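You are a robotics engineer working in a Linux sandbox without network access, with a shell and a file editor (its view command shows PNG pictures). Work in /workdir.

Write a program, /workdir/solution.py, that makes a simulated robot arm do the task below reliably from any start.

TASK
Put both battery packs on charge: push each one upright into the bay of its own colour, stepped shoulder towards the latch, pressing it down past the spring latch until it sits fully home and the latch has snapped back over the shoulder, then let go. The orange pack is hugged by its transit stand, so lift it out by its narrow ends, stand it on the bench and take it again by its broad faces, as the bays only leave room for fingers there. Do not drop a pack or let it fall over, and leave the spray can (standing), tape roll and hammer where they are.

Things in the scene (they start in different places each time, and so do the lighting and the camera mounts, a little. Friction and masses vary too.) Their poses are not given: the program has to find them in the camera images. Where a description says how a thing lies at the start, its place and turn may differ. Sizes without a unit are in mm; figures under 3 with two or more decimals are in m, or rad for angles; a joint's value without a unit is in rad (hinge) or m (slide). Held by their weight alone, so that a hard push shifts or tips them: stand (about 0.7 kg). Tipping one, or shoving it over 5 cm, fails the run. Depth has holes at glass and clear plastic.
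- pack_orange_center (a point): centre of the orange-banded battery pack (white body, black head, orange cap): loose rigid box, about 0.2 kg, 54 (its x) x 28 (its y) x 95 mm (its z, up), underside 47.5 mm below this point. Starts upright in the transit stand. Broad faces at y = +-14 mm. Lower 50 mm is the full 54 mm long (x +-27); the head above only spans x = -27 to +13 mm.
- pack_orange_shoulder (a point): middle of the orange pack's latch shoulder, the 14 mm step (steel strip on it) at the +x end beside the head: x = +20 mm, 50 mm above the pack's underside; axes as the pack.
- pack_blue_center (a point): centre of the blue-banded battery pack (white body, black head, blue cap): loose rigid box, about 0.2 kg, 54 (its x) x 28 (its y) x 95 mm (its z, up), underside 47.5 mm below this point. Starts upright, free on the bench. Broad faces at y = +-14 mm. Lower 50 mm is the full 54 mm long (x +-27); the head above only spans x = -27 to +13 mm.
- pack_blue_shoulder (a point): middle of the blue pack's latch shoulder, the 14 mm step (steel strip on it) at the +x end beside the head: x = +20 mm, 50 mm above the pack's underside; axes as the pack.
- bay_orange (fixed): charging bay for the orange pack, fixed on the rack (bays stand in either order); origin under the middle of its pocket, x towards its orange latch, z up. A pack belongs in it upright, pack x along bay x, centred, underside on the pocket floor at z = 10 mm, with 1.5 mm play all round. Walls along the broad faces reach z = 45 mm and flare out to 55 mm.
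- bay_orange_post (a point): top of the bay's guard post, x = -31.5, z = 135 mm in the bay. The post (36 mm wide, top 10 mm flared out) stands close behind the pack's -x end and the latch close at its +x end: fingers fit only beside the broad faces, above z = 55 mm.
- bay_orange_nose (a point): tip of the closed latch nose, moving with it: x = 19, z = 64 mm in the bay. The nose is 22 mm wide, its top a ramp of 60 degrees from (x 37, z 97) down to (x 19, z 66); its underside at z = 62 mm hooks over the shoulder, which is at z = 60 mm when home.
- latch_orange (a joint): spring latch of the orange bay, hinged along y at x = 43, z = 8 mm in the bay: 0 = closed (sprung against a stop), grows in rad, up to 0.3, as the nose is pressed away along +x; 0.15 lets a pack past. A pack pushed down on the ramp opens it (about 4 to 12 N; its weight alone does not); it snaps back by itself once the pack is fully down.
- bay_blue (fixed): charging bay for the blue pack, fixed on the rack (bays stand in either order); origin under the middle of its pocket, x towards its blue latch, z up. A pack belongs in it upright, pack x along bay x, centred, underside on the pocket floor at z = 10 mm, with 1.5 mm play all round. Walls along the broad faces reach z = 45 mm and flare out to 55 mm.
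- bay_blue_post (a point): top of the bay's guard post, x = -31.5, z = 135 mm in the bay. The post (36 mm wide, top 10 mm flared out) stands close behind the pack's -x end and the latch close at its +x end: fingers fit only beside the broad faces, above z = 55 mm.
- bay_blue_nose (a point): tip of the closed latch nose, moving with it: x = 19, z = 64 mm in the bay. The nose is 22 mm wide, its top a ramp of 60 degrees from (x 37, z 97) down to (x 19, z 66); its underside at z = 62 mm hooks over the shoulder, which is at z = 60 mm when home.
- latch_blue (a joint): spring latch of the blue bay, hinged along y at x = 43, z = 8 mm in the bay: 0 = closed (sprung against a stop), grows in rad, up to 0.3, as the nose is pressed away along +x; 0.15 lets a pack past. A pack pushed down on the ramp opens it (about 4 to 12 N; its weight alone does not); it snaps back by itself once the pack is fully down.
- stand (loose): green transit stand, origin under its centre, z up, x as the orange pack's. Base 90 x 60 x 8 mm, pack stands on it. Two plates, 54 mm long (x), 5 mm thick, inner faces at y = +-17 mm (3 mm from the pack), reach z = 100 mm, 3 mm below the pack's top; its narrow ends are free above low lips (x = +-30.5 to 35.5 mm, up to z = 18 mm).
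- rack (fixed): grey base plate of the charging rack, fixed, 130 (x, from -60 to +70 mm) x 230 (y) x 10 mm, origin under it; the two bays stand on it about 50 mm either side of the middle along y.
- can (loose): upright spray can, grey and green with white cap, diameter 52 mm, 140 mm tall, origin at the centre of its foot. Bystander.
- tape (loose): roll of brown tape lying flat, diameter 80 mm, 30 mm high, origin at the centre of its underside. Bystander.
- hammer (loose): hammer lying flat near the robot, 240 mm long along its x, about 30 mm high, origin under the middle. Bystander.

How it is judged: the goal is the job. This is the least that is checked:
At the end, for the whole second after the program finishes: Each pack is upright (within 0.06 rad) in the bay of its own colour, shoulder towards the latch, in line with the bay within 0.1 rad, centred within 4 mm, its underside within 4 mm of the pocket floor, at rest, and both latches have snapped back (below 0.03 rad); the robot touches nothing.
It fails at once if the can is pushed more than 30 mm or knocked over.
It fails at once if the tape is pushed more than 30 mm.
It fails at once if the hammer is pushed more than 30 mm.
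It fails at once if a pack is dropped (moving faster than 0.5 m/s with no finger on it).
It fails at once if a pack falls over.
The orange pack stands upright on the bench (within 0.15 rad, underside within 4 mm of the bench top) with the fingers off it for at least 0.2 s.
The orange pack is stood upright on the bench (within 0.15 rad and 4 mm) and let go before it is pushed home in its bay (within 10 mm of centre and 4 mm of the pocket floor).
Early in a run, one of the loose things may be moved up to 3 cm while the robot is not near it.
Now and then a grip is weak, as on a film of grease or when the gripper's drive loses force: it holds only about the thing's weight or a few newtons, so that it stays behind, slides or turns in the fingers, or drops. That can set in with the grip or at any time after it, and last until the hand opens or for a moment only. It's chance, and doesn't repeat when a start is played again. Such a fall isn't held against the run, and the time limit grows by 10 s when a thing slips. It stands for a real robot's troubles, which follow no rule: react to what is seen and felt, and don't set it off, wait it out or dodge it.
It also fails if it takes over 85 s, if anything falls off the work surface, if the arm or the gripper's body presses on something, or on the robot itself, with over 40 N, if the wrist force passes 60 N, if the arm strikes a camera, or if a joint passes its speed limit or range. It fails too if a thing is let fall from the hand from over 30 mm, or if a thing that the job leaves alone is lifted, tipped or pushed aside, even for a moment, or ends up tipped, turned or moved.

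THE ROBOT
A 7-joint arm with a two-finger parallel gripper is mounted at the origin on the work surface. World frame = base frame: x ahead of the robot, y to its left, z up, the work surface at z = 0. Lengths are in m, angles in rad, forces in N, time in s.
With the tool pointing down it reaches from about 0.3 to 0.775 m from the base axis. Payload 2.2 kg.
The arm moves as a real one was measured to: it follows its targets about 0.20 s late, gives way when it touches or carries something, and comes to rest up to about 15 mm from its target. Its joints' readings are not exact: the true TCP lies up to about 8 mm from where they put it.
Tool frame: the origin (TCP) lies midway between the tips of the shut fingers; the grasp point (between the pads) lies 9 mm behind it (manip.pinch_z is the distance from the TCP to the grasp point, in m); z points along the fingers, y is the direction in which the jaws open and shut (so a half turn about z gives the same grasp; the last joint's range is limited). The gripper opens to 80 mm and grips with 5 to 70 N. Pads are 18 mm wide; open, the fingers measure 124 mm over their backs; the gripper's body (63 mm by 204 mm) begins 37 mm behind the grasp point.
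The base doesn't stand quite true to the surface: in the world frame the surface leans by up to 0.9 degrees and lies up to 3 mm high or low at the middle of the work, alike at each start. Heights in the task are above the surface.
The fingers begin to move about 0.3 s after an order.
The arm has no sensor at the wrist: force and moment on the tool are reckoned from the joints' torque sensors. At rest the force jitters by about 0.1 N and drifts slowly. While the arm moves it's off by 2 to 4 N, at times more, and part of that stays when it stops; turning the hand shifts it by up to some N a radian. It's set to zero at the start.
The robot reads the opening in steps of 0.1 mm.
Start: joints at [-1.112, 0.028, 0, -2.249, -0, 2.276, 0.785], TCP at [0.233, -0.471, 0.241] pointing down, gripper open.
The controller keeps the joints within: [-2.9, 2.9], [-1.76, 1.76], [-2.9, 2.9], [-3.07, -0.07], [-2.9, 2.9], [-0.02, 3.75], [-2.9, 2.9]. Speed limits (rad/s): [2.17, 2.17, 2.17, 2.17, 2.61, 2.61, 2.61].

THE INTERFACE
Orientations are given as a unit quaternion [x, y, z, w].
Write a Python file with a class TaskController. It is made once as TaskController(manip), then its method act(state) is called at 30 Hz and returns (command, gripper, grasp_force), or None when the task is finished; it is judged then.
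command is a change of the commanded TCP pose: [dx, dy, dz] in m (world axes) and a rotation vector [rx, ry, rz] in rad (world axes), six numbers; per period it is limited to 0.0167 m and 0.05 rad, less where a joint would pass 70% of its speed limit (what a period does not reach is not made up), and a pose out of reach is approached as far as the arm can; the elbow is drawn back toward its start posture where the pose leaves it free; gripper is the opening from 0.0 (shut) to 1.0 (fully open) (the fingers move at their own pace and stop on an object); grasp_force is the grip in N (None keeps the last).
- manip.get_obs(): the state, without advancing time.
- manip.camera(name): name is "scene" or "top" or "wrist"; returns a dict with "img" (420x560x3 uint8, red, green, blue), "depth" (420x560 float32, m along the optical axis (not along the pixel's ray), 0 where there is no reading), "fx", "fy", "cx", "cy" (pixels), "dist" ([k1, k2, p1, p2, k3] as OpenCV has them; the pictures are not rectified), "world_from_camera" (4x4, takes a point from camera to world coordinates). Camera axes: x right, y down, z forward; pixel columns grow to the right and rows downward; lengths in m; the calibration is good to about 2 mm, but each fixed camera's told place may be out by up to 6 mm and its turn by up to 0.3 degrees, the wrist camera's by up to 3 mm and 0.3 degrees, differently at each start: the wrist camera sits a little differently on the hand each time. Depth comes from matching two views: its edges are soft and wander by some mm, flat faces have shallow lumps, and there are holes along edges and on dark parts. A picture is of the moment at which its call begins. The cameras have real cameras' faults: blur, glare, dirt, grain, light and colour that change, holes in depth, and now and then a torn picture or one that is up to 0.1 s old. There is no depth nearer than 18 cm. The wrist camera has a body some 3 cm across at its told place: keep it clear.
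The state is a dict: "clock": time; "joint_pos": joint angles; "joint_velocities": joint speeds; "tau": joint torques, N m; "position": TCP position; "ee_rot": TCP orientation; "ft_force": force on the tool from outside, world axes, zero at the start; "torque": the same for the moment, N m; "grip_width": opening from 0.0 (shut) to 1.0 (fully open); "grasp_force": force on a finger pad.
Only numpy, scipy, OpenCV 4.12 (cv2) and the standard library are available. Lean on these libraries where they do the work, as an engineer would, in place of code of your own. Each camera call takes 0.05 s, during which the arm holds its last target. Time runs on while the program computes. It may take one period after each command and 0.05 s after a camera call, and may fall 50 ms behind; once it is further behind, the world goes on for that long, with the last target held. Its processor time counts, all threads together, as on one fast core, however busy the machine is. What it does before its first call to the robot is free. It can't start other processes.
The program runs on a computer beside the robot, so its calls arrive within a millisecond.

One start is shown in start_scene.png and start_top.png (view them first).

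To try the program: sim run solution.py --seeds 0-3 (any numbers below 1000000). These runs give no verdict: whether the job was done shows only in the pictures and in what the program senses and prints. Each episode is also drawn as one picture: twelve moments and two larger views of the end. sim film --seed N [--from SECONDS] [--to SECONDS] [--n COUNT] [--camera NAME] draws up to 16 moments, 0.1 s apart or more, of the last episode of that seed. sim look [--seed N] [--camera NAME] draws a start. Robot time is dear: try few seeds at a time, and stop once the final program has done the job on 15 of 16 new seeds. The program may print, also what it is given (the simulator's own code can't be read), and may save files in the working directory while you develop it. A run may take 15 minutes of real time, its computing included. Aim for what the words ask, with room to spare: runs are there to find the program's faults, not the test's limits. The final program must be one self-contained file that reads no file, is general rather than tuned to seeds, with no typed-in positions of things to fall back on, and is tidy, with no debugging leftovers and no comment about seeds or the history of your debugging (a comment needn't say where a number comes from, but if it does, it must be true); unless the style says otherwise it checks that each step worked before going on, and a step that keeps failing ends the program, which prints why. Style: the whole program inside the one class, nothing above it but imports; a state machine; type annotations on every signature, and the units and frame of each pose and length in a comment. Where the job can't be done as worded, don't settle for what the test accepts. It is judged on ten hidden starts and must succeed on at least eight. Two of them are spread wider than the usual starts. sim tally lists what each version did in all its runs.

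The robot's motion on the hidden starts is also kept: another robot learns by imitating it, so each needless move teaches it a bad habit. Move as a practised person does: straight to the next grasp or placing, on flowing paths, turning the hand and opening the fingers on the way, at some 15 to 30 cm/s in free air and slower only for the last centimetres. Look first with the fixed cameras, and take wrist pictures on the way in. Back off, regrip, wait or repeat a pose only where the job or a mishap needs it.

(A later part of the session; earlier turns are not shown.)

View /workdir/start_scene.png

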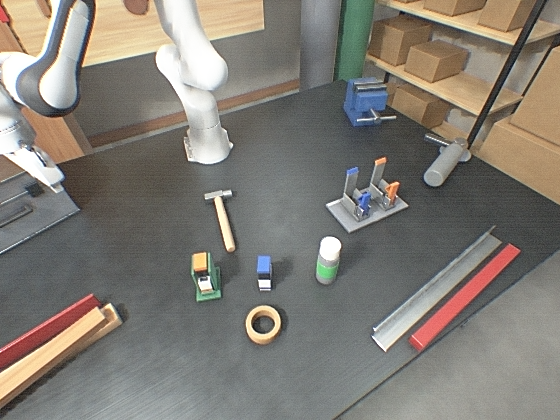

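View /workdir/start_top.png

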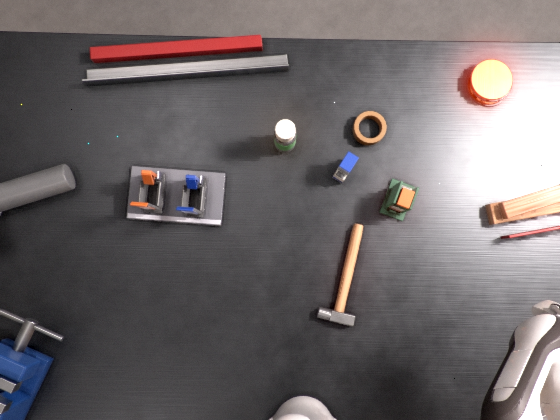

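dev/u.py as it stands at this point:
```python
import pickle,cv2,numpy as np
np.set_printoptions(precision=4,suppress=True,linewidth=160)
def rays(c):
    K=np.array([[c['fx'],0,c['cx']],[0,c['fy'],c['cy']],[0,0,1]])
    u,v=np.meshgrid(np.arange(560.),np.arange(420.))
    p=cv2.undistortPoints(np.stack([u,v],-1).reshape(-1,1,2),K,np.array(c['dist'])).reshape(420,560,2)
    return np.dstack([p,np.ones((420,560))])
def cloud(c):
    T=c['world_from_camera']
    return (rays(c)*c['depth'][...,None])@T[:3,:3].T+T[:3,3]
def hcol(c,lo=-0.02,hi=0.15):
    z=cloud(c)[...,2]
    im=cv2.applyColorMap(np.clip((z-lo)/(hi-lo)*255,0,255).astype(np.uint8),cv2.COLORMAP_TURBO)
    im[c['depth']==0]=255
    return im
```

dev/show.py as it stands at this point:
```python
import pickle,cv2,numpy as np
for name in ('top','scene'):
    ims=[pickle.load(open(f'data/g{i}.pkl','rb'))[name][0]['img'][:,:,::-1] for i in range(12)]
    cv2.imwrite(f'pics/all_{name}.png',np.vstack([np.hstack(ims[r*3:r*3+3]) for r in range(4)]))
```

```bash
cd /workdir; cat > solution.py <<'E'
from collections import deque
from dataclasses import dataclass
from itertools import combinations, product
from typing import Any, Callable, Generator, Iterable, Optional, Sequence

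import cv2
import numpy as np
from scipy.optimize import least_squares
from scipy.spatial import ConvexHull
from scipy.spatial.transform import Rotation


class TaskController:
    """Puts both battery packs on charge.

    A state machine: each state is a generator that yields once per control period and
    returns the name of the next state.

        survey -> choose -> reach -> grip -> carry -> push -> release -> choose ... done
                                      |  ^
                                      v  |            any mishap -> search -> choose
                               stand_down -> regrip

    Things are found by rendering solid models and matching them to the depth pictures.
    The hand's path is a sum of overlapping smooth strokes, so it flows round corners and
    takes in corrections from the wrist camera without stopping.

    Units are m, rad, N and s unless a comment says mm. Frames and pose types:
      world   the base frame, as the joint readings give it
      bench   the world frame leaned and lifted onto the work surface seen in a picture
      tool    origin at the TCP, z along the fingers, y along the jaws' travel
      pack    origin in the middle of the underside, x towards the shoulder, z up
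      place   [x, y, yaw] of an upright thing in the bench frame
      pose    [x, y, z, yaw, lean, roll] of the TCP in the world; no lean or roll is straight down
      a_from_b  4x4 transform that takes a point from frame b to frame a
    """

    Step = Generator[None, None, Any]

    # Pack, stand and bay (m).
    PACK_HEIGHT = 0.095
    PACK_LENGTH, PACK_WIDTH, HEAD_LENGTH = 0.054, 0.028, 0.040
    HEAD_X = -0.007  # middle of the head, pack frame
    STAND_FLOOR = 0.008  # underside of a pack in the stand, above the bench
    BAY_FLOOR = 0.020  # underside of a pack that is home, above the bench
    BAY_OFFSET = 0.050  # each bay from the rack's middle, along the rack's y
    POST_RISE, RAMP_RISE = 0.125, 0.080  # post top and middle of the ramp, above the pocket floor

    # Hand (m, N).
    STROKE = 0.080  # full opening
    FINGER_GAP = 0.012  # between each pad and the pack on the way in and out
    GRIP_FORCE = 60.0
    MARGIN = 0.012  # room wanted between the hand and other things
    YAW_RANGE = (-1.90, 3.47)  # hand yaw minus the bearing of the TCP that suits the last joint (rad)

    # Motion.
    SPEED, TURN_RATE, ACCELERATION = 0.20, 0.90, 1.1  # mean m/s, mean rad/s, peak m/s^2
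    LAG = 0.21  # the arm follows this late (s)
    TRAVEL_Z = 0.26  # TCP above the bench between places: a held pack clears posts and can (m)
    SEAT_FORCE, JAM_FORCE = 20.0, 30.0  # N, upward on the tool

    # Seeing.
    NEAREST_DEPTH = 0.18  # m, along the optical axis
    LOW = 0.040  # things lower than this above the bench don't take part in a match (m)
    MAP_CELL, MAP_CORNER, MAP_SHAPE = 0.005, (0.15, -0.65), (140, 260)  # m, bench x y, cells

    MAX_MISHAPS = 4  # per pack

    @dataclass
    class Solid:
        """A union of convex parts, in the thing's own frame (m)."""

        planes: np.ndarray  # parts x faces x [outward normal, offset]
        corners: np.ndarray  # n x 3
        skin: np.ndarray  # n x 3, points on the edges and faces

    @dataclass
    class View:
        """One picture, levelled to the bench seen in it."""

        shot: dict
        world_from_bench: np.ndarray
        bench_from_camera: np.ndarray
        rays: np.ndarray  # rows x columns x 3, bench frame, per m of depth
        points: np.ndarray  # rows x columns x 3, bench frame (m)
        valid: np.ndarray  # pixels with a depth that isn't of the arm or the held pack
        near: np.ndarray  # pixels too near for a depth

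    @dataclass
    class Grasp:
        """How the hand takes a pack."""

        pack_from_tool: np.ndarray
        width: float  # between the pads (m)
        broad: bool  # by the broad faces, as the bay needs

    def __init__(self, manip: Any) -> None:
        self.manip = manip
        self.solids = self._build_solids()
        self.camera_rays: dict[str, np.ndarray] = {}

        self.places: dict[str, np.ndarray] = {}  # every tall thing, by name
        self.taken = np.ones(self.MAP_SHAPE, bool)  # bench cells not known to be free
        self.world_from_bench = np.eye(4)  # as the wrist camera last saw it
        self.to_do = ["orange", "blue"]
        self.pack = "orange"  # the one being worked on
        self.rests_on = {"orange": "stand", "blue": "bench"}  # "stand", "bench" or "bay"
        self.underside = {"orange": self.STAND_FLOOR, "blue": 0.0}  # above the bench (m)
        self.mishaps = {"orange": 0, "blue": 0}
        self.grasp = self._grasp(True, 0.0)
        self.holding = False
        self.shift = np.zeros(3)  # held pack as seen, from where the grasp puts it; tool frame (m)

        self.obs: dict = {}
        self.pose = np.zeros(6)  # measured
        self.goal = np.zeros(6)  # where the strokes under way will end
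        self.sent = np.zeros(6)  # the pose the arm has been told
        self.trim = np.zeros(6)  # added to the path to make up for friction and sag
        self.trimming = np.ones(6)  # 0 on the axes left free to give way
        self.strokes: list[tuple[float, float, np.ndarray]] = []  # start (s), duration (s), change of pose
        self.past: deque = deque(maxlen=20)  # (time, planned pose)
        self.forces: deque = deque(maxlen=4)  # upward force on the tool (N)
        self.opening = self.STROKE  # ordered (m)

        self.states: dict[str, Callable[[], TaskController.Step]] = {
            "survey": self._survey, "choose": self._choose, "reach": self._reach, "grip": self._grip,
            "stand_down": self._stand_down, "regrip": self._regrip, "carry": self._carry,
            "push": self._push, "release": self._release, "search": self._search,
        }
        self.state = "survey"
        self.running = self._survey()

    def act(self, state: dict) -> Optional[tuple[np.ndarray, float, float]]:
        """Runs the current state for one period."""
        self._sense(state)
        while True:
            try:
                next(self.running)
                return self._servo(), self.opening / self.STROKE, self.GRIP_FORCE
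            except StopIteration as ended:
                self.state = ended.value
                if self.state in ("done", "failed"):
                    return None
                self.running = self.states[self.state]()

    # ------------------------------------------------------------------ states

    def _survey(self) -> Step:
        """Finds everything with the fixed cameras."""
        for _ in range(3):
            top, scene = self._look("top"), self._look("scene")
            if top and scene and self._find_all(top, scene):
                self._update_map(top)
                return "choose"
            yield
        return self._fail("the fixed cameras don't show the rack, the can and both packs")

    def _choose(self) -> Step:
        """Picks the next pack and the grasp for it."""
        if not self.to_do:
            print("Both packs are home and latched.")
            return "done"
        plans = {pack: self._plan_grasp(pack) for pack in self.to_do}
        self.pack = max(self.to_do, key=lambda pack: min(plans[pack][1], self.MARGIN / 2))
        self.grasp, room = plans[self.pack]
        if room <= 0.0:
            return self._fail(f"there is no room for the hand at the {self.pack} pack")
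        yield
        return "reach"

    def _reach(self) -> Step:
        """Brings the open fingers round the pack, homing in with the wrist camera."""
        pack, support = self.pack, self.rests_on[self.pack]
        self.opening = self.grasp.width + 2 * self.FINGER_GAP
        top = self.underside[pack] + self.PACK_HEIGHT
        depth = self.PACK_HEIGHT - self.grasp.pack_from_tool[2, 3]

        def pose_at(rise: float) -> np.ndarray:
            return self._pose_for(self.places[pack], self.underside[pack] + rise)

        yield from self._travel(pose_at(0.0), top + 0.14)
        model = self._in_bay(self.underside[pack]) if support == "bay" else self.solids[
            "pack" if support == "bench" else "stand"]
        if not (yield from self._home_in(pack, model, lambda: pose_at(depth + 0.012), top + 0.09)):
            return self._mishap("the wrist camera doesn't find it")
        if support == "stand":
            self.places["stand"] = self.places[pack].copy()
        yield from self._until(lambda: self._lined_up(0.004, 0.06) and self._left()[2] < 0.035, 2.0)
        self._move(pose_at(0.0), speed=0.07)
        rest = self._force()
        yield from self._until(lambda: self._force() - rest > 12.0 or not self.strokes, 2.0)
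        if self._force() - rest > 12.0:
            self._halt()
            return self._mishap("the fingers met something on the way down")
        return "grip"

    def _grip(self) -> Step:
        """Shuts the fingers and checks that the pack is between them."""
        yield from self._until(lambda: self._lined_up(0.003, 0.05), 0.8)
        self.opening = 0.0
        if not self.grasp.broad:
            yield from self._look_again()
        yield from self._until(lambda: self.obs["grasp_force"] > 0.6 * self.GRIP_FORCE, 1.5)
        if abs(self._width() - self.grasp.width) > 0.004 or self.obs["grasp_force"] < 0.6 * self.GRIP_FORCE:
            return self._mishap("the grip didn't take")
        self.holding = True
        self.shift = np.zeros(3)
        return "carry" if self.grasp.broad else "stand_down"

    def _stand_down(self) -> Step:
        """Stands the held pack on a free piece of bench and lets go."""
        pack = self.pack
        spot = self._free_spot()
        if spot is None:
            return self._fail("there is no free place on the bench")
        if not (yield from self._travel(self._pose_for(spot, 0.0), self._carry_height(spot))):
            return self._mishap("it slipped out of the fingers")
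        view = self._look("wrist")
        if view:
            self.world_from_bench = view.world_from_bench
            self._update_map(view)
            if self._room_on_bench()[self._cells(spot[:2])] < self.PACK_LENGTH / 2 + self.MARGIN:
                return "stand_down"
        self._move(self._pose_for(spot, 0.014))
        yield from self._until(lambda: self._lost() or self._left()[2] < 0.008, 2.0)
        if self._lost():
            return self._mishap("it slipped out of the fingers")

        self.trimming[2] = 0.0
        rest = self._force()
        self._move(self._pose_for(spot, -0.008), speed=0.025)
        yield from self._until(lambda: self._force() - rest > 5.0 or self._settled(), 3.0)
        self._halt()
        self.holding = False
        self.places[pack], self.rests_on[pack], self.underside[pack] = spot, "bench", 0.0
        self.opening = self.STROKE
        if not (yield from self._until(lambda: self._width() > self.grasp.width + 0.012, 1.5)):
            return self._fail("the fingers don't open")
        return "regrip"

    def _regrip(self) -> Step:
        """Turns the open hand round the standing pack's head to face its broad sides."""
        self.grasp, _ = self._plan_grasp(self.pack)
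        self._move(self._pose_for(self.places[self.pack], 0.0))
        yield from self._until(lambda: self._left()[3] < 0.25, 4.0)
        self.opening = self.grasp.width + 2 * self.FINGER_GAP
        yield from self._until(lambda: not self.strokes, 2.0)
        return "grip"

    def _carry(self) -> Step:
        """Takes the pack to its bay and lowers it between post and latch."""
        bay = "bay_" + self.pack

        def pose_at(rise: float, ahead: float) -> np.ndarray:
            return self._pose_for(self._offset(self.places[bay], ahead, 0.0), self.BAY_FLOOR + rise)

        if self.rests_on[self.pack] == "bay":
            return "push"
        if not (yield from self._travel(pose_at(0.0, 0.0), self.TRAVEL_Z)):
            return self._mishap("it slipped out of the fingers")
        seen = yield from self._home_in(bay, self.solids["bay"], lambda: pose_at(self.POST_RISE + 0.010, 0.003), 0.0)
        if self._lost():
            return self._mishap("it slipped out of the fingers")
        if np.linalg.norm(self.shift) > 0.008:
            return self._mishap("it turned in the fingers")
        if not seen:
            return self._mishap("the wrist camera doesn't find its bay")
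        yield from self._until(lambda: self._lined_up(0.004, 0.05), 1.5)
        self._move(pose_at(self.RAMP_RISE, 0.0005), speed=0.09)
        yield from self._until(lambda: self._left()[2] < 0.015 and self._lined_up(0.0025, 0.035), 2.0)
        return "push"

    def _push(self) -> Step:
        """Presses the pack past the latch until the pocket floor pushes back."""
        bay = self.places["bay_" + self.pack]
        home = self._pose_for(bay, self.BAY_FLOOR)
        rest = self._force()
        self.trimming[2] = 0.0

        def stopped() -> bool:
            low = self.pose[2] < home[2] + 0.004
            if self.pose[2] < home[2] + 0.045:
                self.trimming[:] = 0.0
            return self._force() - rest > (self.SEAT_FORCE if low else self.JAM_FORCE) or self._lost()

        self._move(home, speed=0.05)
        yield from self._until(lambda: stopped() or self._left()[2] < 0.004, 3.0)
        if not stopped():
            self._move(home - [0, 0, 0.025, 0, 0, 0], speed=0.025)
            yield from self._until(lambda: stopped() or self._settled() or self.pose[2] < home[2] - 0.006, 3.0)
        self._halt()
        self.places[self.pack], self.rests_on[self.pack] = bay.copy(), "bay"
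        self.underside[self.pack] = self.BAY_FLOOR
        return "release"

    def _release(self) -> Step:
        """Lets go, and checks on the way up that the pack is home and the latch shut."""
        self.holding = False
        self.opening = self.PACK_WIDTH + 2 * self.FINGER_GAP
        if not (yield from self._until(lambda: self._width() > self.PACK_WIDTH + 0.006, 1.5)):
            return self._fail("the fingers don't open")
        self._rise(self.TRAVEL_Z - 0.02)
        if len(self.to_do) > 1:
            yield from self._look_again()
        yield from self._until(lambda: self._height() > self.BAY_FLOOR + self.PACK_HEIGHT + 0.085, 2.0)
        for _ in range(3):
            view = self._look("wrist")
            if view and self._is_home(view):
                self.to_do.remove(self.pack)
                return "choose"
            yield
        return self._mishap("it isn't home and latched")

    def _search(self) -> Step:
        yield
        return self._fail("search")

    def _mishap(self, what: str) -> str:
        """Counts a step that didn't work and names the state that deals with it."""
        print(f"{self.obs['clock']:.1f} s, {self.pack} pack: {what}.")
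        self.mishaps[self.pack] += 1
        if self.mishaps[self.pack] > self.MAX_MISHAPS:
            return self._fail(f"the {self.pack} pack keeps going wrong; last, {what}")
        self.holding = self.holding and not self._lost()
        return "stand_down" if self.holding else "search"

    def _fail(self, why: str) -> str:
        print(f"Stopped: {why}.")
        return "failed"

    # ------------------------------------------------------------------ moves shared by the states

    def _travel(self, target: np.ndarray, height: float) -> Step:
        """Arcs to above the target pose, height (m) over the bench, and returns when nearly there.

        The sideways stroke starts as soon as it would clear everything. False if the pack is lost.
        """
        self._rise(height)
        across = np.r_[target[:2], self.goal[2], target[3:]]
        yield from self._until(lambda: self._lost() or self._way_is_clear(across), 1.5)
        if not self._lost():
            self._move(across)
            yield from self._until(lambda: self._lost() or self._nearly_above(0.05, 0.3), 8.0)
        return not self._lost()

    def _home_in(self, name: str, model: Solid, approach: Callable[[], np.ndarray], lowest: float) -> Step:
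        """Steers to the approach pose while wrist pictures refine the named thing's place.

        Pictures are taken while the TCP is over lowest (m above the bench). Some are torn or old,
        so the result is True only once the latest ones agree.
        """
        sightings: list[np.ndarray] = []  # place, then the bench's height at it (m)
        shifts: list[np.ndarray] = []
        agreed = False
        for _ in range(12):
            view = self._look("wrist")
            place = self._track(view, model, self.places[name], name) if view else None
            if place is not None:
                level = view.world_from_bench[2] @ [*place[:2], 0.0, 1.0]
                sightings.append(np.r_[place, level])
                agreed = any(np.all(np.abs(sightings[-1] - earlier) < [0.0025, 0.0025, 0.04, 0.003])
                             for earlier in sightings[-3:-1])
                if agreed or len(sightings) == 1:
                    self.places[name], self.world_from_bench = place, view.world_from_bench
            if view and self.holding:
                shifts.append(self._held_shift(view))
                self.shift = np.median(shifts[-3:], axis=0)
            if self._lost() or (len(shifts) > 2 and np.linalg.norm(self.shift) > 0.008):
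                return False
            if sightings:
                self._move(approach(), speed=0.13)
            yield
            if self._height() < lowest or (agreed and len(sightings) > 3 and self._lined_up(0.004, 0.06)):
                break
        return agreed

    def _look_again(self) -> Step:
        """Follows loose things that may have been moved, as far as the top camera sees them."""
        yield
        view = self._look("top")
        if view is None:
            return
        self._update_map(view)
        loose = {"can": "can"}
        for pack in self.to_do:
            if pack != self.pack and self.rests_on[pack] != "bay":
                loose[pack] = "stand" if self.rests_on[pack] == "stand" else "pack"
        for name, model in loose.items():
            yield
            place = self._track(view, self.solids[model], self.places[name], name)
            if place is not None:
                self.places[name] = place
                if model == "stand":
                    self.places["stand"] = place.copy()

    def _until(self, condition: Callable[[], bool], timeout: float) -> Step:
        """Waits for the condition; False if the timeout (s) comes first."""
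        end = self.obs["clock"] + timeout
        while not condition():
            if self.obs["clock"] > end:
                return False
            yield
        return True

    # ------------------------------------------------------------------ planning

    def _grasp(self, broad: bool, turn: float, lean: float = 0.0, depth: float = 0.020) -> Grasp:
        """A grasp on the head: turn is 0 or pi, lean is about the jaws' axis, depth (m) is below the top."""
        x = 0.001 if broad else self.HEAD_X  # pack frame; the broad grasp keeps the body off the post
        yaw = turn + (0.0 if broad else np.pi / 2)
        pose = np.array([x, 0.0, self.PACK_HEIGHT - depth, yaw, lean, 0.0])
        return self.Grasp(self._matrix(pose), self.PACK_WIDTH if broad else self.HEAD_LENGTH, broad)

    def _plan_grasp(self, pack: str) -> tuple[Grasp, float]:
        """The grasp with room for the hand and the least turning, and that room (m).

        A pack whose broad faces can't be reached is taken by its narrow ends, to be stood down again.
        """
        support, bay = self.rests_on[pack], self.places["bay_" + pack]
        at_home = self._frame(bay, self.BAY_FLOOR) @ self._grasp(True, 0.0).pack_from_tool
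        beside_can = self._room(at_home[None], self.PACK_WIDTH, self._obstacles(only="can"))[0] < self.MARGIN / 2
        options = []
        for turn in (0.0, np.pi):
            if support != "stand":
                options.append((self._grasp(True, turn, depth=0.014 if beside_can else 0.020), turn / 3))
            if support != "bay":
                options += [(self._grasp(False, turn, lean), 8.0 + 10 * abs(lean)) for lean in (0.0, 0.3, -0.3)]
        obstacles = self._obstacles(without=(pack, {"stand": "stand", "bay": "bay_" + pack}.get(support)))
        rated = []
        for grasp, cost in options:
            at_pack = self._frame(self.places[pack], self.underside[pack]) @ grasp.pack_from_tool
            room = self._room(at_pack[None], grasp.width + 2 * self.FINGER_GAP, obstacles)[0]
            first = self._reachable(self._vector(at_pack), self.goal[3])
            last = self._reachable(self._vector(self._frame(bay, 0.0) @ grasp.pack_from_tool), first[3])
            cost += abs(first[3] - self.goal[3]) + abs(last[3] - first[3])
            cost += 1000 * self._yaw_excess(first) + 4000 * max(0.0, self.MARGIN - room)
            rated.append((cost, grasp, room))
        return min(rated, key=lambda option: option[0])[1:]

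    def _free_spot(self) -> Optional[np.ndarray]:
        """A place to stand the held pack, with room to turn the hand, as near as may be to the way to its bay."""
        bay = self.places["bay_" + self.pack]
        xy = np.moveaxis(np.indices(self.MAP_SHAPE), 0, -1) * self.MAP_CELL + self.MAP_CORNER
        room = self._room_on_bench() - 0.040
        for name, place in self.places.items():
            if name != self.pack:
                sweep = 0.150 if name == "can" or name.startswith("bay") else 0.100  # of the body or the fingers
                room = np.minimum(room, np.linalg.norm(xy - place[:2], axis=-1) - sweep)
        radius = np.linalg.norm(xy, axis=-1)
        cost = np.linalg.norm(xy - self.goal[:2], axis=-1) + np.linalg.norm(xy - bay[:2], axis=-1)
        cost -= 4 * np.minimum(room, 0.030)
        cost[(room < 0.005) | (radius < 0.38) | (radius > 0.70)] = np.inf
        if np.isinf(cost.min()):
            return None
        spot = np.r_[xy.reshape(-1, 2)[cost.argmin()], bay[2]]
        pose = self._pose_for(spot, 0.0)
        bearing = np.arctan2(spot[1], spot[0])
        spot[2] += np.clip(pose[3], *np.add(self.YAW_RANGE, bearing + np.array([0.1, -0.1]))) - pose[3]
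        return spot

    def _carry_height(self, place: np.ndarray) -> float:
        """TCP height (m above the bench) at which the held pack clears all on the straight way to the place."""
        way = np.linspace(self.goal[:2], place[:2], 20)
        points = self._obstacles(without=(self.pack,))
        close = np.linalg.norm(points[:, None, :2] - way, axis=-1).min(axis=1) < 0.07
        return max(points[close, 2].max(initial=0.0), 0.05) + 0.03 + self.grasp.pack_from_tool[2, 3]

    def _way_is_clear(self, target: np.ndarray) -> bool:
        """Whether a stroke to the target pose, begun now on top of those under way, would keep clear."""
        change, now = target - self.goal, self.obs["clock"]
        ahead = np.arange(0.05, 1.3, 0.1)
        shares = self._ease(ahead / self._duration(change, self.SPEED))
        poses = np.array([self._planned(now + t) + share * change for t, share in zip(ahead, shares)])
        swing = shares * (np.linalg.norm(change[:2]) + 0.05 * np.abs(change[3:]).max())
        frames = np.linalg.inv(self.world_from_bench) @ np.array([self._matrix(pose) for pose in poses])
        room = self._room(frames, self._width(), self._obstacles(without=(self.pack,) if self.holding else ()))
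        off_bench = not self.holding or self._height() > self.grasp.pack_from_tool[2, 3] + 0.015
        return off_bench and bool(np.all((room > self.MARGIN) | (swing < 0.0015)))

    def _obstacles(self, without: Iterable[Optional[str]] = (), only: Optional[str] = None) -> np.ndarray:
        """Points on the tall things, bench frame (m)."""
        clouds = []
        for name, place in self.places.items():
            if name not in without and only in (None, name):
                model = {"orange": "pack", "blue": "pack", "stand": "plates", "can": "can"}.get(name, "bay")
                frame = self._frame(place, self.underside.get(name, 0.0))
                clouds.append(self._apply(frame, self.solids[model].skin))
        return np.vstack(clouds)

    def _room(self, bench_from_tools: np.ndarray, opening: float, obstacles: np.ndarray) -> np.ndarray:
        """Least distance (m) from the hand, its camera and any held pack to the obstacles, for each tool frame."""
        finger = opening / 2 + 0.011
        boxes = [  # centre and half size, tool frame (m)
            (0.0, finger, -0.023, 0.011, 0.011, 0.023), (0.0, -finger, -0.023, 0.011, 0.011, 0.023),
            (0.0, 0.0, -0.096, 0.0315, 0.102, 0.050), (0.068, -0.015, -0.092, 0.015, 0.015, 0.015),
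        ]
        if self.holding:
            corners = self._apply(np.linalg.inv(self.grasp.pack_from_tool), self.solids["pack"].corners)
            boxes.append((*(corners.max(0) + corners.min(0)) / 2, *np.ptp(corners, axis=0) / 2))
        local = (obstacles - bench_from_tools[:, None, :3, 3]) @ bench_from_tools[:, :3, :3]
        gaps = [np.linalg.norm(np.maximum(np.abs(local - box[:3]) - box[3:], 0.0), axis=-1) for box in boxes]
        return np.min(gaps, axis=(0, 2))

    def _pose_for(self, place: np.ndarray, underside: float) -> np.ndarray:
        """The pose at which the grasp has the pack upright at the place, its underside (m) above the bench."""
        frame = self.world_from_bench @ self._frame(place, underside) @ self.grasp.pack_from_tool
        if self.holding:
            frame[:3, 3] -= frame[:3, :3] @ self.shift
        return self._reachable(self._vector(frame), self.goal[3])

    def _reachable(self, pose: np.ndarray, yaw_from: float) -> np.ndarray:
        """The pose with whole turns added to its yaw so that the last joint can get there."""
        turns = [pose + [0, 0, 0, 2 * np.pi * n, 0, 0] for n in (-1, 0, 1)]
        return min(turns, key=lambda turned: 100 * self._yaw_excess(turned) + abs(turned[3] - yaw_from))

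    def _yaw_excess(self, pose: np.ndarray) -> float:
        """How far (rad) the pose's yaw lies outside the range that suits the last joint."""
        yaw = pose[3] - np.arctan2(pose[1], pose[0])
        return max(0.0, self.YAW_RANGE[0] - yaw, yaw - self.YAW_RANGE[1])

    # ------------------------------------------------------------------ arm

    def _sense(self, obs: dict) -> None:
        frame = np.eye(4)
        frame[:3, :3], frame[:3, 3] = Rotation.from_quat(obs["ee_rot"]).as_matrix(), obs["position"]
        pose = self._vector(frame)
        pose[3] = self.pose[3] + self._wrap(pose[3] - self.pose[3])
        if not self.obs:
            self.goal, self.sent = pose.copy(), pose.copy()
        self.obs, self.pose = obs, pose
        self.forces.append(obs["ft_force"][2])
        self.strokes = [stroke for stroke in self.strokes if stroke[0] + stroke[1] > obs["clock"]]

    def _servo(self) -> np.ndarray:
        """The command that follows the path, trimmed by how far the arm is from where it should be by now."""
        now = self.obs["clock"]
        planned = self._planned(now)
        period = min(now - self.past[-1][0], 0.1) if self.past else 0.0
        self.past.append((now, planned))
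        error = (self._due() - self.pose) * self.trimming
        self.trim = np.clip(self.trim + 2.5 * period * error, *np.outer([-1, 1], [0.02] * 3 + [0.2, 0.06, 0.06]))
        change = planned + self.trim + 0.3 * error - self.sent
        change[:3] *= 0.0165 / max(np.linalg.norm(change[:3]), 0.0165)
        change[3:] *= 0.049 / max(np.linalg.norm(change[3:]), 0.049)
        before, self.sent = self._matrix(self.sent), self.sent + change
        turn = Rotation.from_matrix(self._matrix(self.sent)[:3, :3] @ before[:3, :3].T)
        return np.r_[change[:3], turn.as_rotvec()]

    def _move(self, pose: np.ndarray, speed: float = SPEED) -> None:
        """Adds a stroke that ends the path at the pose; speed (m/s) is its mean."""
        change = pose - self.goal
        self.strokes.append((self.obs["clock"], self._duration(change, speed), change))
        self.goal = pose.copy()

    def _rise(self, height: float) -> None:
        """Adds a stroke square to the bench that ends with the TCP at the height (m) above it."""
        up = self.world_from_bench[:3, 2]
        above = up @ (self.goal[:3] - self.world_from_bench[:3, 3])
        self._move(self.goal + np.r_[up * (height - above), 0.0, 0.0, 0.0])

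    def _halt(self) -> None:
        """Ends the path where the arm is, which takes the load off whatever it presses on."""
        self.strokes.clear()
        self.past.clear()
        self.goal = self.pose.copy()
        self.trimming[:] = 1.0

    def _duration(self, change: np.ndarray, speed: float) -> float:
        length, turn = np.linalg.norm(change[:3]), np.linalg.norm(change[3:])
        return max(length / speed, np.sqrt(6 * length / self.ACCELERATION), turn / self.TURN_RATE, 0.25)

    def _planned(self, time: float) -> np.ndarray:
        """The path's pose at a time (s) from now on."""
        return self.goal - sum((1 - self._ease((time - start) / length)) * change
                               for start, length, change in self.strokes)

    def _due(self) -> np.ndarray:
        """The pose the arm should have reached, given its lag."""
        if not self.past:
            return self.goal
        times, poses = zip(*self.past)
        return np.array([np.interp(self.obs["clock"] - self.LAG, times, axis) for axis in np.transpose(poses)])

    def _left(self) -> np.ndarray:
        """Size of what is left of the strokes under way, per axis of the pose."""
        return np.abs(self.goal - self._planned(self.obs["clock"]))

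    def _nearly_above(self, distance: float, angle: float) -> bool:
        """Whether the path is within the distance (m, sideways) and angle (rad) of its end."""
        left = self._left()
        return np.hypot(*left[:2]) < distance and left[3:].max() < angle

    def _lined_up(self, distance: float, angle: float) -> bool:
        """Whether the hand is within the distance (m) and angle (rad) of the upright line through the goal."""
        off = self.pose - self.goal
        return np.hypot(*(off[:3] @ self.world_from_bench[:3, :2])) < distance and np.abs(off[3:]).max() < angle

    def _settled(self) -> bool:
        """Whether the arm has had the time to finish every stroke."""
        return not self.strokes and np.allclose(self._due(), self.goal)

    def _height(self) -> float:
        """TCP above the bench (m)."""
        return float(self.world_from_bench[:3, 2] @ (self.pose[:3] - self.world_from_bench[:3, 3]))

    def _force(self) -> float:
        """Upward force on the tool (N). Its zero wanders, so only changes count."""
        return float(np.mean(self.forces))

    def _width(self) -> float:
        """Between the pads (m)."""
        return self.obs["grip_width"] * self.STROKE

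    def _lost(self) -> bool:
        return self.holding and self._width() < self.grasp.width - 0.005

    # ------------------------------------------------------------------ seeing

    def _look(self, camera: str) -> Optional[View]:
        """Takes a picture and levels it to the bench; None if it shows too little bench."""
        shot = self.manip.camera(camera)
        depth, world_from_camera = shot["depth"], np.asarray(shot["world_from_camera"])
        if camera not in self.camera_rays:
            pixels = np.moveaxis(np.indices(depth.shape, np.float32)[::-1], 0, -1).reshape(-1, 1, 2)
            flat = cv2.undistortPoints(pixels, self._intrinsics(shot), np.asarray(shot["dist"]))
            self.camera_rays[camera] = np.dstack([flat.reshape(*depth.shape, 2), np.ones_like(depth)])
        rays = self.camera_rays[camera]

        sample = self._apply(world_from_camera, (rays[::8, ::8] * depth[::8, ::8, None]).reshape(-1, 3))
        sample = sample[(np.abs(sample[:, 2]) < 0.05) & (sample[:, 0] > 0.15) & (np.hypot(*sample.T[:2]) < 0.85)]
        if len(sample) < 200:
            return None
        terms, level = np.c_[sample[:, :2], np.ones(len(sample))], sample[:, 2]
        tolerance = 0.002 + 0.003 * world_from_camera[2, 3]
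        triples = np.random.default_rng(0).integers(len(sample), size=(40, 3))
        planes = (np.linalg.pinv(terms[triples]) @ level[triples, None])[..., 0]
        plane = planes[(np.abs(planes @ terms.T - level) < tolerance).sum(axis=1).argmax()]
        for _ in range(2):
            on_it = np.abs(terms @ plane - level) < tolerance
            plane = np.linalg.lstsq(terms[on_it], level[on_it], rcond=None)[0]
        world_from_bench = np.eye(4)
        world_from_bench[:3, :3] = Rotation.from_rotvec([plane[1], -plane[0], 0.0]).as_matrix()
        world_from_bench[2, 3] = plane[2]

        bench_from_camera = np.linalg.inv(world_from_bench) @ world_from_camera
        points = cv2.transform(rays * depth[..., None], bench_from_camera[:3])
        near = cv2.medianBlur((depth < self.NEAREST_DEPTH).astype(np.uint8), 5)
        arm = (points[..., 2] > 0.22) & (depth > 0) if camera != "wrist" else cv2.erode(near, np.ones((7, 7)))
        hidden = cv2.dilate(arm.astype(np.uint8), np.ones((11, 11))) > 0
        valid = (depth > 0) & ~hidden & (np.abs(points[..., 2] - 0.10) < 0.12)
        return self.View(shot, world_from_bench, bench_from_camera, cv2.transform(rays, bench_from_camera[:3, :3]),
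                         points, valid, near > 0)

    def _find_all(self, top: View, scene: View) -> bool:
        """Finds the can, the stand with its pack, the free pack and the bays, and tells the bays' colours."""
        blobs = self._blobs(top, 0.07)
        wanted = (  # model, height (m) and area (m^2) of its top, and where that lies in its frame (m)
            ("can", 0.140, 21e-4, [(0.0, 0.0)]),
            ("stand", 0.102, 21e-4, [(-0.002, 0.0)]),
            ("pack", 0.095, 11e-4, [(self.HEAD_X, 0.0)]),
            ("rack", 0.100, 6e-4, [(0.036, self.BAY_OFFSET), (0.036, -self.BAY_OFFSET)]),
        )
        found = {}
        for name, height, area, anchors in wanted:
            likely = [xy for xy, z, size in blobs if abs(z - height) < 0.015 and 0.55 < size / area < 1.6]
            yaws = np.arange(1 if name == "can" else 16) * np.pi / 8
            guesses = [self._offset(np.r_[xy, yaw], -x, -y) for xy, (x, y), yaw in product(likely, anchors, yaws)]
            place, misfit = self._best_match([top, scene], self.solids[name], guesses)
            if misfit > 0.35:
                return False
            found[name] = place
        bays = [self._offset(found["rack"], 0.0, side * self.BAY_OFFSET) for side in (1, -1)]
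        bays.sort(key=lambda bay: sum(self._warmth(view, bay) for view in (top, scene)))
        self.places = {"can": found["can"], "stand": found["stand"], "orange": found["stand"].copy(),
                       "blue": found["pack"], "bay_blue": bays[0], "bay_orange": bays[1]}
        return True

    def _blobs(self, view: View, above: float) -> list[tuple[np.ndarray, float, float]]:
        """Things in reach that rise over above (m): middle of the top (bench x, y), its height (m), area (m^2)."""
        mask = ((view.points[..., 2] > above) & view.valid).astype(np.uint8)
        _, labels, stats, _ = cv2.connectedComponentsWithStats(cv2.morphologyEx(mask, cv2.MORPH_CLOSE, np.ones((3, 3))))
        blobs = []
        for label in np.flatnonzero(stats[1:, cv2.CC_STAT_AREA] > 30) + 1:
            x, y, w, h, _ = stats[label]
            box = np.s_[y:y + h, x:x + w]
            points = view.points[box][(labels[box] == label) & view.valid[box]]
            top = np.percentile(points[:, 2], 85)
            middle = points[points[:, 2] > top - 0.012, :2].mean(axis=0)
            pixel = (view.bench_from_camera[2, 3] - top) / view.shot["fx"]
            if 0.25 < np.linalg.norm(middle) < 0.90:
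                blobs.append((middle, top, len(points) * pixel ** 2))
        return blobs

    def _warmth(self, view: View, bay: np.ndarray) -> float:
        """Mean of red minus blue on the latch and the post of the bay at that place."""
        points = view.points
        on_bay = view.valid & (points[..., 2] > 0.075) & (np.hypot(points[..., 0] - bay[0], points[..., 1] - bay[1]) < 0.05)
        colours = view.shot["img"][on_bay].astype(float)
        return float(np.mean(colours[:, 0] - colours[:, 2])) if len(colours) else 0.0

    def _track(self, view: View, model: Solid, expected: np.ndarray, name: str) -> Optional[np.ndarray]:
        """The place of a thing expected near a place, which a loose thing may have left by a few cm."""
        place, misfit = self._match(view, model, expected)
        if misfit > 0.12 and not name.startswith("bay"):
            top = model.corners[model.corners[:, 2] > model.corners[:, 2].max() - 0.001].mean(axis=0)
            guesses = [self._offset(np.r_[xy, expected[2] + turn], -top[0], -top[1])
                       for xy, z, _ in self._blobs(view, top[2] - 0.025) for turn in (0.0, 0.4, -0.4)
                       if abs(z - top[2]) < 0.012 and np.linalg.norm(xy - expected[:2]) < 0.06]
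            place, misfit = min((place, misfit), self._best_match([view], model, guesses, 1), key=lambda fit: fit[1])
        return place if misfit < 0.25 else None

    def _best_match(self, views: list[View], model: Solid, guesses: list[np.ndarray],
                    tries: int = 4) -> tuple[Optional[np.ndarray], float]:
        """Refines the most promising guesses in all views; the best place in the first, and its mean misfit."""
        best: tuple[Optional[np.ndarray], float] = (None, np.inf)
        for guess in sorted(guesses, key=lambda g: self._match(views[0], model, g, 0)[1])[:tries]:
            fits = [self._match(views[0], model, guess)]
            fits += [self._match(view, model, fits[0][0]) for view in views[1:]]
            best = min(best, (fits[0][0], float(np.mean([fit[1] for fit in fits]))), key=lambda fit: fit[1])
        return best

    def _match(self, view: View, model: Solid, guess: np.ndarray, rounds: int = 8) -> tuple[np.ndarray, float]:
        """Moves the model's place from the guess until its rendered heights agree with the view's.

        The misfit is the height that disagrees as a share of the height rendered.
        """
        corners = model.corners.copy()
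        corners[:, 2] = np.maximum(corners[:, 2], self.LOW)
        camera_from_model = np.linalg.inv(view.bench_from_camera) @ self._frame(guess, 0.0)
        window, grain = self._window(view, self._apply(camera_from_model, corners))
        valid = view.valid[window].astype(np.float32)
        if valid.sum() < 50:
            return guess, np.inf
        seen = np.maximum(view.points[window][..., 2], self.LOW)
        eye, rays = view.bench_from_camera[:3, 3], view.rays[window].reshape(-1, 3).T.copy()

        def heights(place: np.ndarray) -> np.ndarray:
            nearness = self._cast(model, self._frame(place, 0.0), eye, rays)
            return np.maximum(eye[2] + rays[2] / np.maximum(nearness, 1e-3), self.LOW).reshape(seen.shape)

        def error(place: np.ndarray) -> np.ndarray:
            return cv2.GaussianBlur((heights(place) - seen) * valid, (0, 0), 1.2).ravel()

        steps = 0.7 * grain * np.array([1.0, 1.0, 1 / np.hypot(*corners.T[:2]).max()])
        place = self._descend(error, guess, steps, 0.01, rounds) if rounds else guess
        rendered = heights(place) - self.LOW
        around = cv2.dilate((rendered > 1e-4).astype(np.uint8), np.ones((5, 5))) > 0
        if (valid * (rendered > 1e-4)).sum() < 0.25 * (rendered > 1e-4).sum() + 10:
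            return place, np.inf
        return place, float(np.abs(error(place)[around.ravel()]).sum() / (rendered * valid).sum())

    def _held_shift(self, view: View) -> np.ndarray:
        """How far (tool frame, m) the held pack's outline lies from where the grasp puts it.

        The pack is too near for a depth, so the hole it leaves is its outline. A small shift is the
        error of the camera's mount, which the view of the bay shares; a large one is a slip.
        """
        tool_from_camera = np.linalg.inv(self._matrix(self.pose)) @ view.shot["world_from_camera"]
        tool_from_pack = np.linalg.inv(self.grasp.pack_from_tool)
        pack = self.solids["pack"]
        foot = self._apply(tool_from_pack, pack.corners[pack.corners[:, 2] == 0.0])
        edge = foot[foot[:, 0] > foot[:, 0].mean()]  # the bottom edge that faces the camera
        patch = np.vstack([edge + [0.008, 0.0, 0.0], edge - [0.022, 0.0, 0.0]])
        window, grain = self._window(view, self._apply(np.linalg.inv(tool_from_camera), patch))
        seen = view.near[window].astype(np.float32)
        rays = tool_from_camera[:3, :3] @ self.camera_rays["wrist"][window].reshape(-1, 3).T

        def error(shift: np.ndarray) -> np.ndarray:
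            hit = self._cast(pack, tool_from_pack, tool_from_camera[:3, 3] - [*shift, 0.0], rays) > 0
            return cv2.GaussianBlur(hit.reshape(seen.shape) - seen, (0, 0), 1.5).ravel()

        return np.r_[self._descend(error, self.shift[:2], np.full(2, grain), 0.3, 8), 0.0]

    def _is_home(self, view: View) -> bool:
        """Whether the view shows the pack down on the pocket floor, with the nose back over its shoulder."""
        bay, misfit = self._match(view, self.solids["charging"], self.places["bay_" + self.pack])
        latched = misfit < min(0.15, self._match(view, self.solids["unlatched"], bay, 0)[1])
        return latched and abs(self._top_height(view, bay) - self.PACK_HEIGHT - self.BAY_FLOOR) < 0.003

    def _top_height(self, view: View, place: np.ndarray) -> float:
        """Height (m above the bench) of what is seen over the middle of the head of a pack at the place."""
        middle = self._offset(place, self.HEAD_X, 0.0)
        points = view.points[::2, ::2][view.valid[::2, ::2]]
        heights = points[np.hypot(points[:, 0] - middle[0], points[:, 1] - middle[1]) < 0.009, 2]
        return float(np.median(heights)) if len(heights) > 10 else 0.0

    def _update_map(self, view: View) -> None:
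        """Marks the bench cells that the view shows as free or taken."""
        heights = cv2.medianBlur(np.ascontiguousarray(view.points[..., 2]), 3)[view.valid]
        cells = self._cells(view.points[view.valid][:, :2])
        self.taken[cells] = False
        self.taken[cells[0][heights > 0.012], cells[1][heights > 0.012]] = True

    def _room_on_bench(self) -> np.ndarray:
        """For each bench cell, the distance (m) to the nearest one taken."""
        return cv2.distanceTransform((~self.taken).astype(np.uint8), cv2.DIST_L2, 5) * self.MAP_CELL

    def _cells(self, xy: np.ndarray) -> tuple[np.ndarray, np.ndarray]:
        """Map indices of bench points (m)."""
        index = np.clip(np.rint((xy - self.MAP_CORNER) / self.MAP_CELL), 0, np.subtract(self.MAP_SHAPE, 1))
        return tuple(index.astype(int).T)

    def _window(self, view: View, points: np.ndarray) -> tuple[tuple[slice, slice], float]:
        """A thinned-out window of pixels round the points (camera frame, m), and its grain (m) at them."""
        pixels = (points @ self._intrinsics(view.shot).T)[:, :2] / points[:, 2:]
        pixel_size = points[:, 2].mean() / view.shot["fx"]
        border, size = 0.012 / pixel_size + 2, view.valid.shape[::-1]
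        low = np.clip(pixels.min(axis=0) - border, 0, size).astype(int)
        high = np.clip(pixels.max(axis=0) + border, 0, size).astype(int)
        step = max(1, int(np.ceil(np.sqrt(np.prod(high - low) / 3000))))
        return np.s_[low[1]:high[1]:step, low[0]:high[0]:step], pixel_size * step

    @staticmethod
    def _descend(error: Callable[[np.ndarray], np.ndarray], start: np.ndarray, steps: np.ndarray,
                 scale: float, rounds: int) -> np.ndarray:
        """Robust least squares on a rendered error, with slopes taken over steps of about a pixel."""
        def slopes(at: np.ndarray) -> np.ndarray:
            return np.stack([error(start + (at + e) * steps) - error(start + (at - e) * steps)
                             for e in np.eye(len(at))], axis=1).astype(float) / 2

        origin = np.full(len(start), 5.0)  # sets the size of the first trust region, in steps
        fit = least_squares(lambda at: error(start + (at - origin) * steps).astype(float), origin,
                            lambda at: slopes(at - origin), loss="soft_l1", f_scale=scale,
                            xtol=0.01, ftol=1e-3, max_nfev=rounds)
        return start + (fit.x - origin) * steps

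    @staticmethod
    def _cast(model: Solid, frame: np.ndarray, eye: np.ndarray, rays: np.ndarray) -> np.ndarray:
        """One over the depth (1/m) at which each ray (3 x n) from the eye meets the model at the frame; 0 if never."""
        normals = model.planes[..., :3] @ frame[:3, :3].T
        outside = model.planes[..., 3] + normals @ (eye - frame[:3, 3])
        slopes = (-normals / np.where(np.abs(outside) < 1e-6, 1e-6, outside)[..., None]).astype(np.float32)
        rays = rays.astype(np.float32, copy=False)
        nearness = np.zeros(rays.shape[1], np.float32)
        for slope, facing in zip(slopes, outside > -1e-6):
            enters = (slope[facing] @ rays).min(axis=0, initial=1e3)
            leaves = (slope[~facing] @ rays).max(axis=0, initial=0.0)
            np.maximum(nearness, enters * (enters > leaves), out=nearness)
        return nearness

    @staticmethod
    def _intrinsics(shot: dict) -> np.ndarray:
        return np.array([[shot["fx"], 0.0, shot["cx"]], [0.0, shot["fy"], shot["cy"]], [0.0, 0.0, 1.0]])

    # ------------------------------------------------------------------ shapes and frames

    def _build_solids(self) -> dict[str, Solid]:
        """The things' shapes, each with its origin on the bench. Corners are given in mm."""
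        def box(x: Sequence[float], y: Sequence[float], z: Sequence[float]) -> np.ndarray:
            return np.array(list(product(x, y, z))) / 1000

        def prism(outline: Sequence[tuple[float, float]], half_width: float) -> np.ndarray:
            return np.array([(x, y, z) for x, z in outline for y in (-half_width, half_width)]) / 1000

        def raised(parts: list[np.ndarray], by: float) -> list[np.ndarray]:
            return [part + [0.0, 0.0, by] for part in parts]

        mirror, rack_top = np.array([1, -1, 1]), 0.010
        pack = [box((-27, 27), (-14, 14), (0, 50)), box((-27, 13), (-14, 14), (50, 95))]
        plate = box((-27, 27), (17, 22), (0, 100))
        wall = box((-30, 30), (15.5, 20.5), (0, 45))
        flare = prism([(15.5, 45), (21.5, 55), (25, 53), (19, 43)], 28.5)[:, [1, 0, 2]]
        pocket = raised([wall, wall * mirror, flare, flare * mirror, box((-34.5, -28.5), (-18, 18), (0, 125)),
                         prism([(-28.5, 125), (-35, 136), (-39, 133), (-33, 123)], 18)], rack_top)
        latch = raised([box((40, 46), (-11, 11), (0, 98)),
                        prism([(19, 62), (19, 66), (37, 98), (46, 98), (46, 62)], 11)], rack_top)
        hinge = np.array([0.043, 0.0, 0.008 + rack_top])
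        open_latch = [Rotation.from_euler("y", 0.14).apply(part - hinge) + hinge for part in latch]
        rim = np.arange(12) * np.pi / 6
        shapes = {
            "pack": pack,
            "plates": [plate, plate * mirror],
            "stand": [plate, plate * mirror] + raised(pack, self.STAND_FLOOR),
            "can": [np.array([(26 * np.cos(a), 26 * np.sin(a), z) for a in rim for z in (0, 140)]) / 1000],
            "bay": pocket + latch,
            "rack": [part + [0.0, side * self.BAY_OFFSET, 0.0] for part in pocket + latch for side in (1, -1)],
            "charging": pocket + latch + raised(pack, self.BAY_FLOOR),
            "unlatched": pocket + open_latch + raised(pack, self.BAY_FLOOR),
        }
        return {name: self._solid(parts) for name, parts in shapes.items()}

    def _in_bay(self, underside: float) -> Solid:
        """A bay with a pack stuck in it, its underside (m) above the bench."""
        stuck = self.solids["unlatched"]
        planes = stuck.planes.copy()
        planes[-2:, :, 3] -= planes[-2:, :, 2] * (underside - self.BAY_FLOOR)
        return self.Solid(planes, np.vstack([stuck.corners, self.solids["pack"].corners + [0, 0, underside]]), stuck.skin)

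    def _solid(self, parts: list[np.ndarray]) -> Solid:
        faces = [np.unique(ConvexHull(part).equations.round(7), axis=0) for part in parts]
        planes = np.array([np.resize(f, (max(map(len, faces)), 4)) for f in faces])
        skin = np.vstack([np.linspace(a, b, 9) for part in parts for a, b in combinations(part, 2)])
        skin = skin[np.argsort(-skin[:, 2] - 0.01 * np.hypot(*skin.T[:2]))]
        _, highest = np.unique(np.rint(skin[:, :2] / 0.006), axis=0, return_index=True)
        return self.Solid(planes, np.vstack(parts), skin[highest])

    @staticmethod
    def _frame(place: np.ndarray, height: float) -> np.ndarray:
        """bench_from_thing for a thing at the place, its origin at the height (m)."""
        c, s = np.cos(place[2]), np.sin(place[2])
        return np.array([[c, -s, 0.0, place[0]], [s, c, 0.0, place[1]], [0.0, 0.0, 1.0, height], [0.0, 0.0, 0.0, 1.0]])

    @staticmethod
    def _offset(place: np.ndarray, x: float, y: float) -> np.ndarray:
        """The place moved along its own x and y (m)."""
        c, s = np.cos(place[2]), np.sin(place[2])
        return place + [c * x - s * y, s * x + c * y, 0.0]

    @staticmethod
    def _matrix(pose: np.ndarray) -> np.ndarray:
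        frame = np.eye(4)
        frame[:3, :3], frame[:3, 3] = Rotation.from_euler("ZYX", pose[3:] + [0, 0, np.pi]).as_matrix(), pose[:3]
        return frame

    @staticmethod
    def _vector(frame: np.ndarray) -> np.ndarray:
        return np.r_[frame[:3, 3], Rotation.from_matrix(frame[:3, :3] * [1, -1, -1]).as_euler("ZYX")]

    @staticmethod
    def _apply(frame: np.ndarray, points: np.ndarray) -> np.ndarray:
        return points @ frame[:3, :3].T + frame[:3, 3]

    @staticmethod
    def _ease(share: np.ndarray | float) -> np.ndarray:
        share = np.clip(share, 0.0, 1.0)
        return share * share * (3 - 2 * share)

    @staticmethod
    def _wrap(angle: float) -> float:
        return (angle + np.pi) % (2 * np.pi) - np.pi
E
cat > dev/off.py <<'E'
import sys; sys.path.insert(0,'/workdir')
from u import *
import time,solution
class M:
    def __init__(s,d): s.d=d
    def camera(s,k): return s.d[k][0]
for i in range(12):
    d=pickle.load(open(f'data/g{i}.pkl','rb'));c=solution.TaskController(M(d))
    bm=c._best_match; mis=[]
    def f(*a):
        r=bm(*a);mis.append(round(r[1],2));return r
    c._best_match=f
    t=time.process_time();c.act(d['st']);t=time.process_time()-t
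    print(i,'%.2f'%t,mis,{k:v.round(3).tolist() for k,v in c.places.items() if k!='stand'},c.pack)
    for p in('orange','blue'):
        g,r=c._plan_grasp(p);print('     ',p,g.broad,c._vector(g.pack_from_tool).round(3),round(r,3),end='')
    print('  spot',c._free_spot())
E
export OMP_NUM_THREADS=1 OPENBLAS_NUM_THREADS=1; python3 dev/off.py
```

```text
0 1.65 [0.08, 0.13, 0.13, 0.19] {'can': [0.668, 0.003, 0.18], 'orange': [0.508, -0.336, 0.249], 'blue': [0.59, -0.12, 1.029], 'bay_blue': [0.608, 0.22, 5.988], 'bay_orange': [0.579, 0.124, 5.988]} orange
      orange False [-0.007  0.     0.075 -1.571  0.     0.   ] 0.136      blue True [ 0.001  0.     0.075  0.     0.    -0.   ] 0.038  spot [ 0.355  -0.26    5.9879]
1 1.37 [0.13, 0.09, 0.12, 0.18] {'can': [0.718, -0.012, -0.001], 'orange': [0.595, -0.229, 6.007], 'blue': [0.64, -0.011, 5.151], 'bay_blue': [0.551, 0.326, 0.066], 'bay_orange': [0.558, 0.226, 0.066]} orange
      orange False [-0.007  0.     0.075 -1.571  0.     0.   ] 0.176      blue False [-0.007  0.     0.075  1.571  0.     0.   ] 0.012  spot [ 0.305  -0.315   0.0655]
2 1.70 [0.11, 0.1, 0.1, 0.22] {'can': [0.672, -0.026, 0.097], 'orange': [0.572, -0.324, 5.881], 'blue': [0.571, -0.138, 3.384], 'bay_blue': [0.534, 0.313, 0.309], 'bay_orange': [0.564, 0.218, 0.309]} orange
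      orange False [-0.007  0.     0.075 -1.571  0.     0.   ] 0.125      blue True [0.001 0.    0.075 3.142 0.    0.   ] 0.045  spot [ 0.305  -0.32    0.3088]
3 0.90 [0.09, 0.09, 0.08, 0.18] {'can': [0.71, 0.029, 0.011], 'orange': [0.529, -0.32, 0.661], 'blue': [0.442, -0.141, 0.4], 'bay_blue': [0.508, 0.267, 6.026], 'bay_orange': [0.483, 0.17, 6.026]} orange
      orange False [-0.007  0.     0.075 -1.571  0.     0.   ] 0.151      blue True [ 0.001  0.     0.075  0.     0.    -0.   ] 0.072  spot [ 0.305  -0.285   6.0262]
4 0.97 [0.1, 0.11, 0.09, 0.16] {'can': [0.702, 0.01, 0.003], 'orange': [0.496, -0.291, 0.556], 'blue': [0.492, -0.123, 2.531], 'bay_blue': [0.531, 0.262, -0.233], 'bay_orange': [0.508, 0.165, -0.233]} orange
      orange False [-0.007  0.     0.075 -1.571  0.     0.   ] 0.09      blue True [0.001 0.    0.075 3.142 0.    0.   ] 0.059  spot [ 0.3    -0.315  -0.2331]
5 0.92 [0.1, 0.08, 0.1, 0.18] {'can': [0.648, 0.002, 0.284], 'orange': [0.506, -0.239, 6.002], 'blue': [0.501, -0.076, -0.04], 'bay_blue': [0.542, 0.267, 0.117], 'bay_orange': [0.53, 0.366, 0.117]} orange
      orange False [-0.007  0.     0.075 -1.571  0.     0.   ] 0.109      blue True [ 0.001  0.     0.075  0.     0.    -0.   ] 0.039  spot [ 0.295  -0.295   0.1165]
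6 0.86 [0.1, 0.22, 0.15, 0.19] {'can': [0.73, -0.026, 0.405], 'orange': [0.524, -0.329, 2.89], 'blue': [0.508, -0.032, 5.187], 'bay_blue': [0.508, 0.157, -0.152], 'bay_orange': [0.523, 0.256, -0.152]} orange
      orange False [-0.007  0.     0.075  1.571  0.     0.   ] 0.235      blue True [ 0.001  0.     0.075  0.     0.    -0.   ] 0.091  spot [ 0.335  -0.215  -0.1522]
7 0.83 [0.12, 0.09, 0.1, 0.17] {'can': [0.691, 0.006, -0.119], 'orange': [0.546, -0.32, 0.597], 'blue': [0.554, -0.051, 5.077], 'bay_blue': [0.579, 0.303, -0.131], 'bay_orange': [0.566, 0.204, -0.131]} orange
      orange False [-0.007  0.     0.075 -1.571  0.     0.   ] 0.186      blue True [ 0.001  0.     0.075  0.     0.    -0.   ] 0.021  spot [ 0.26   -0.415  -0.1315]
8 0.87 [0.09, 0.1, 0.09, 0.17] {'can': [0.686, -0.027, 0.729], 'orange': [0.573, -0.293, 5.978], 'blue': [0.584, -0.111, 0.548], 'bay_blue': [0.541, 0.195, 0.237], 'bay_orange': [0.518, 0.292, 0.237]} orange
      orange False [-0.007  0.     0.075 -1.571  0.     0.   ] 0.12      blue True [ 0.001  0.     0.075  0.     0.    -0.   ] 0.025  spot [ 0.3    -0.29    0.2371]
9 1.13 [0.09, 0.11, 0.11, 0.2] {'can': [0.656, 0.023, -0.183], 'orange': [0.471, -0.357, 0.187], 'blue': [0.543, -0.109, 2.704], 'bay_blue': [0.459, 0.168, 6.068], 'bay_orange': [0.48, 0.266, 6.068]} orange
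      orange False [-0.007  0.     0.075 -1.571  0.     0.   ] 0.178      blue True [0.001 0.    0.075 3.142 0.    0.   ] 0.041  spot [ 0.31   -0.24    6.0684]
10 0.95 [0.09, 0.09, 0.1, 0.22] {'can': [0.701, 0.006, -0.011], 'orange': [0.554, -0.277, 5.87], 'blue': [0.597, -0.189, 4.433], 'bay_blue': [0.59, 0.269, 6.096], 'bay_orange': [0.572, 0.17, 6.096]} orange
      orange False [-0.007  0.     0.075 -1.571  0.     0.   ] 0.062      blue True [ 0.001  0.     0.075  0.     0.    -0.   ] 0.044  spot [ 0.36   -0.23    6.0965]
11 1.18 [0.11, 0.11, 0.12, 0.2] {'can': [0.734, 0.017, 0.231], 'orange': [0.61, -0.255, 6.044], 'blue': [0.483, 0.044, 2.761], 'bay_blue': [0.62, 0.186, 0.125], 'bay_orange': [0.607, 0.285, 0.125]} orange
      orange False [-0.007  0.     0.075 -1.571  0.     0.   ] 0.223      blue True [0.001 0.    0.075 3.142 0.    0.   ] 0.053  spot [ 0.265  -0.405   0.1246]
```

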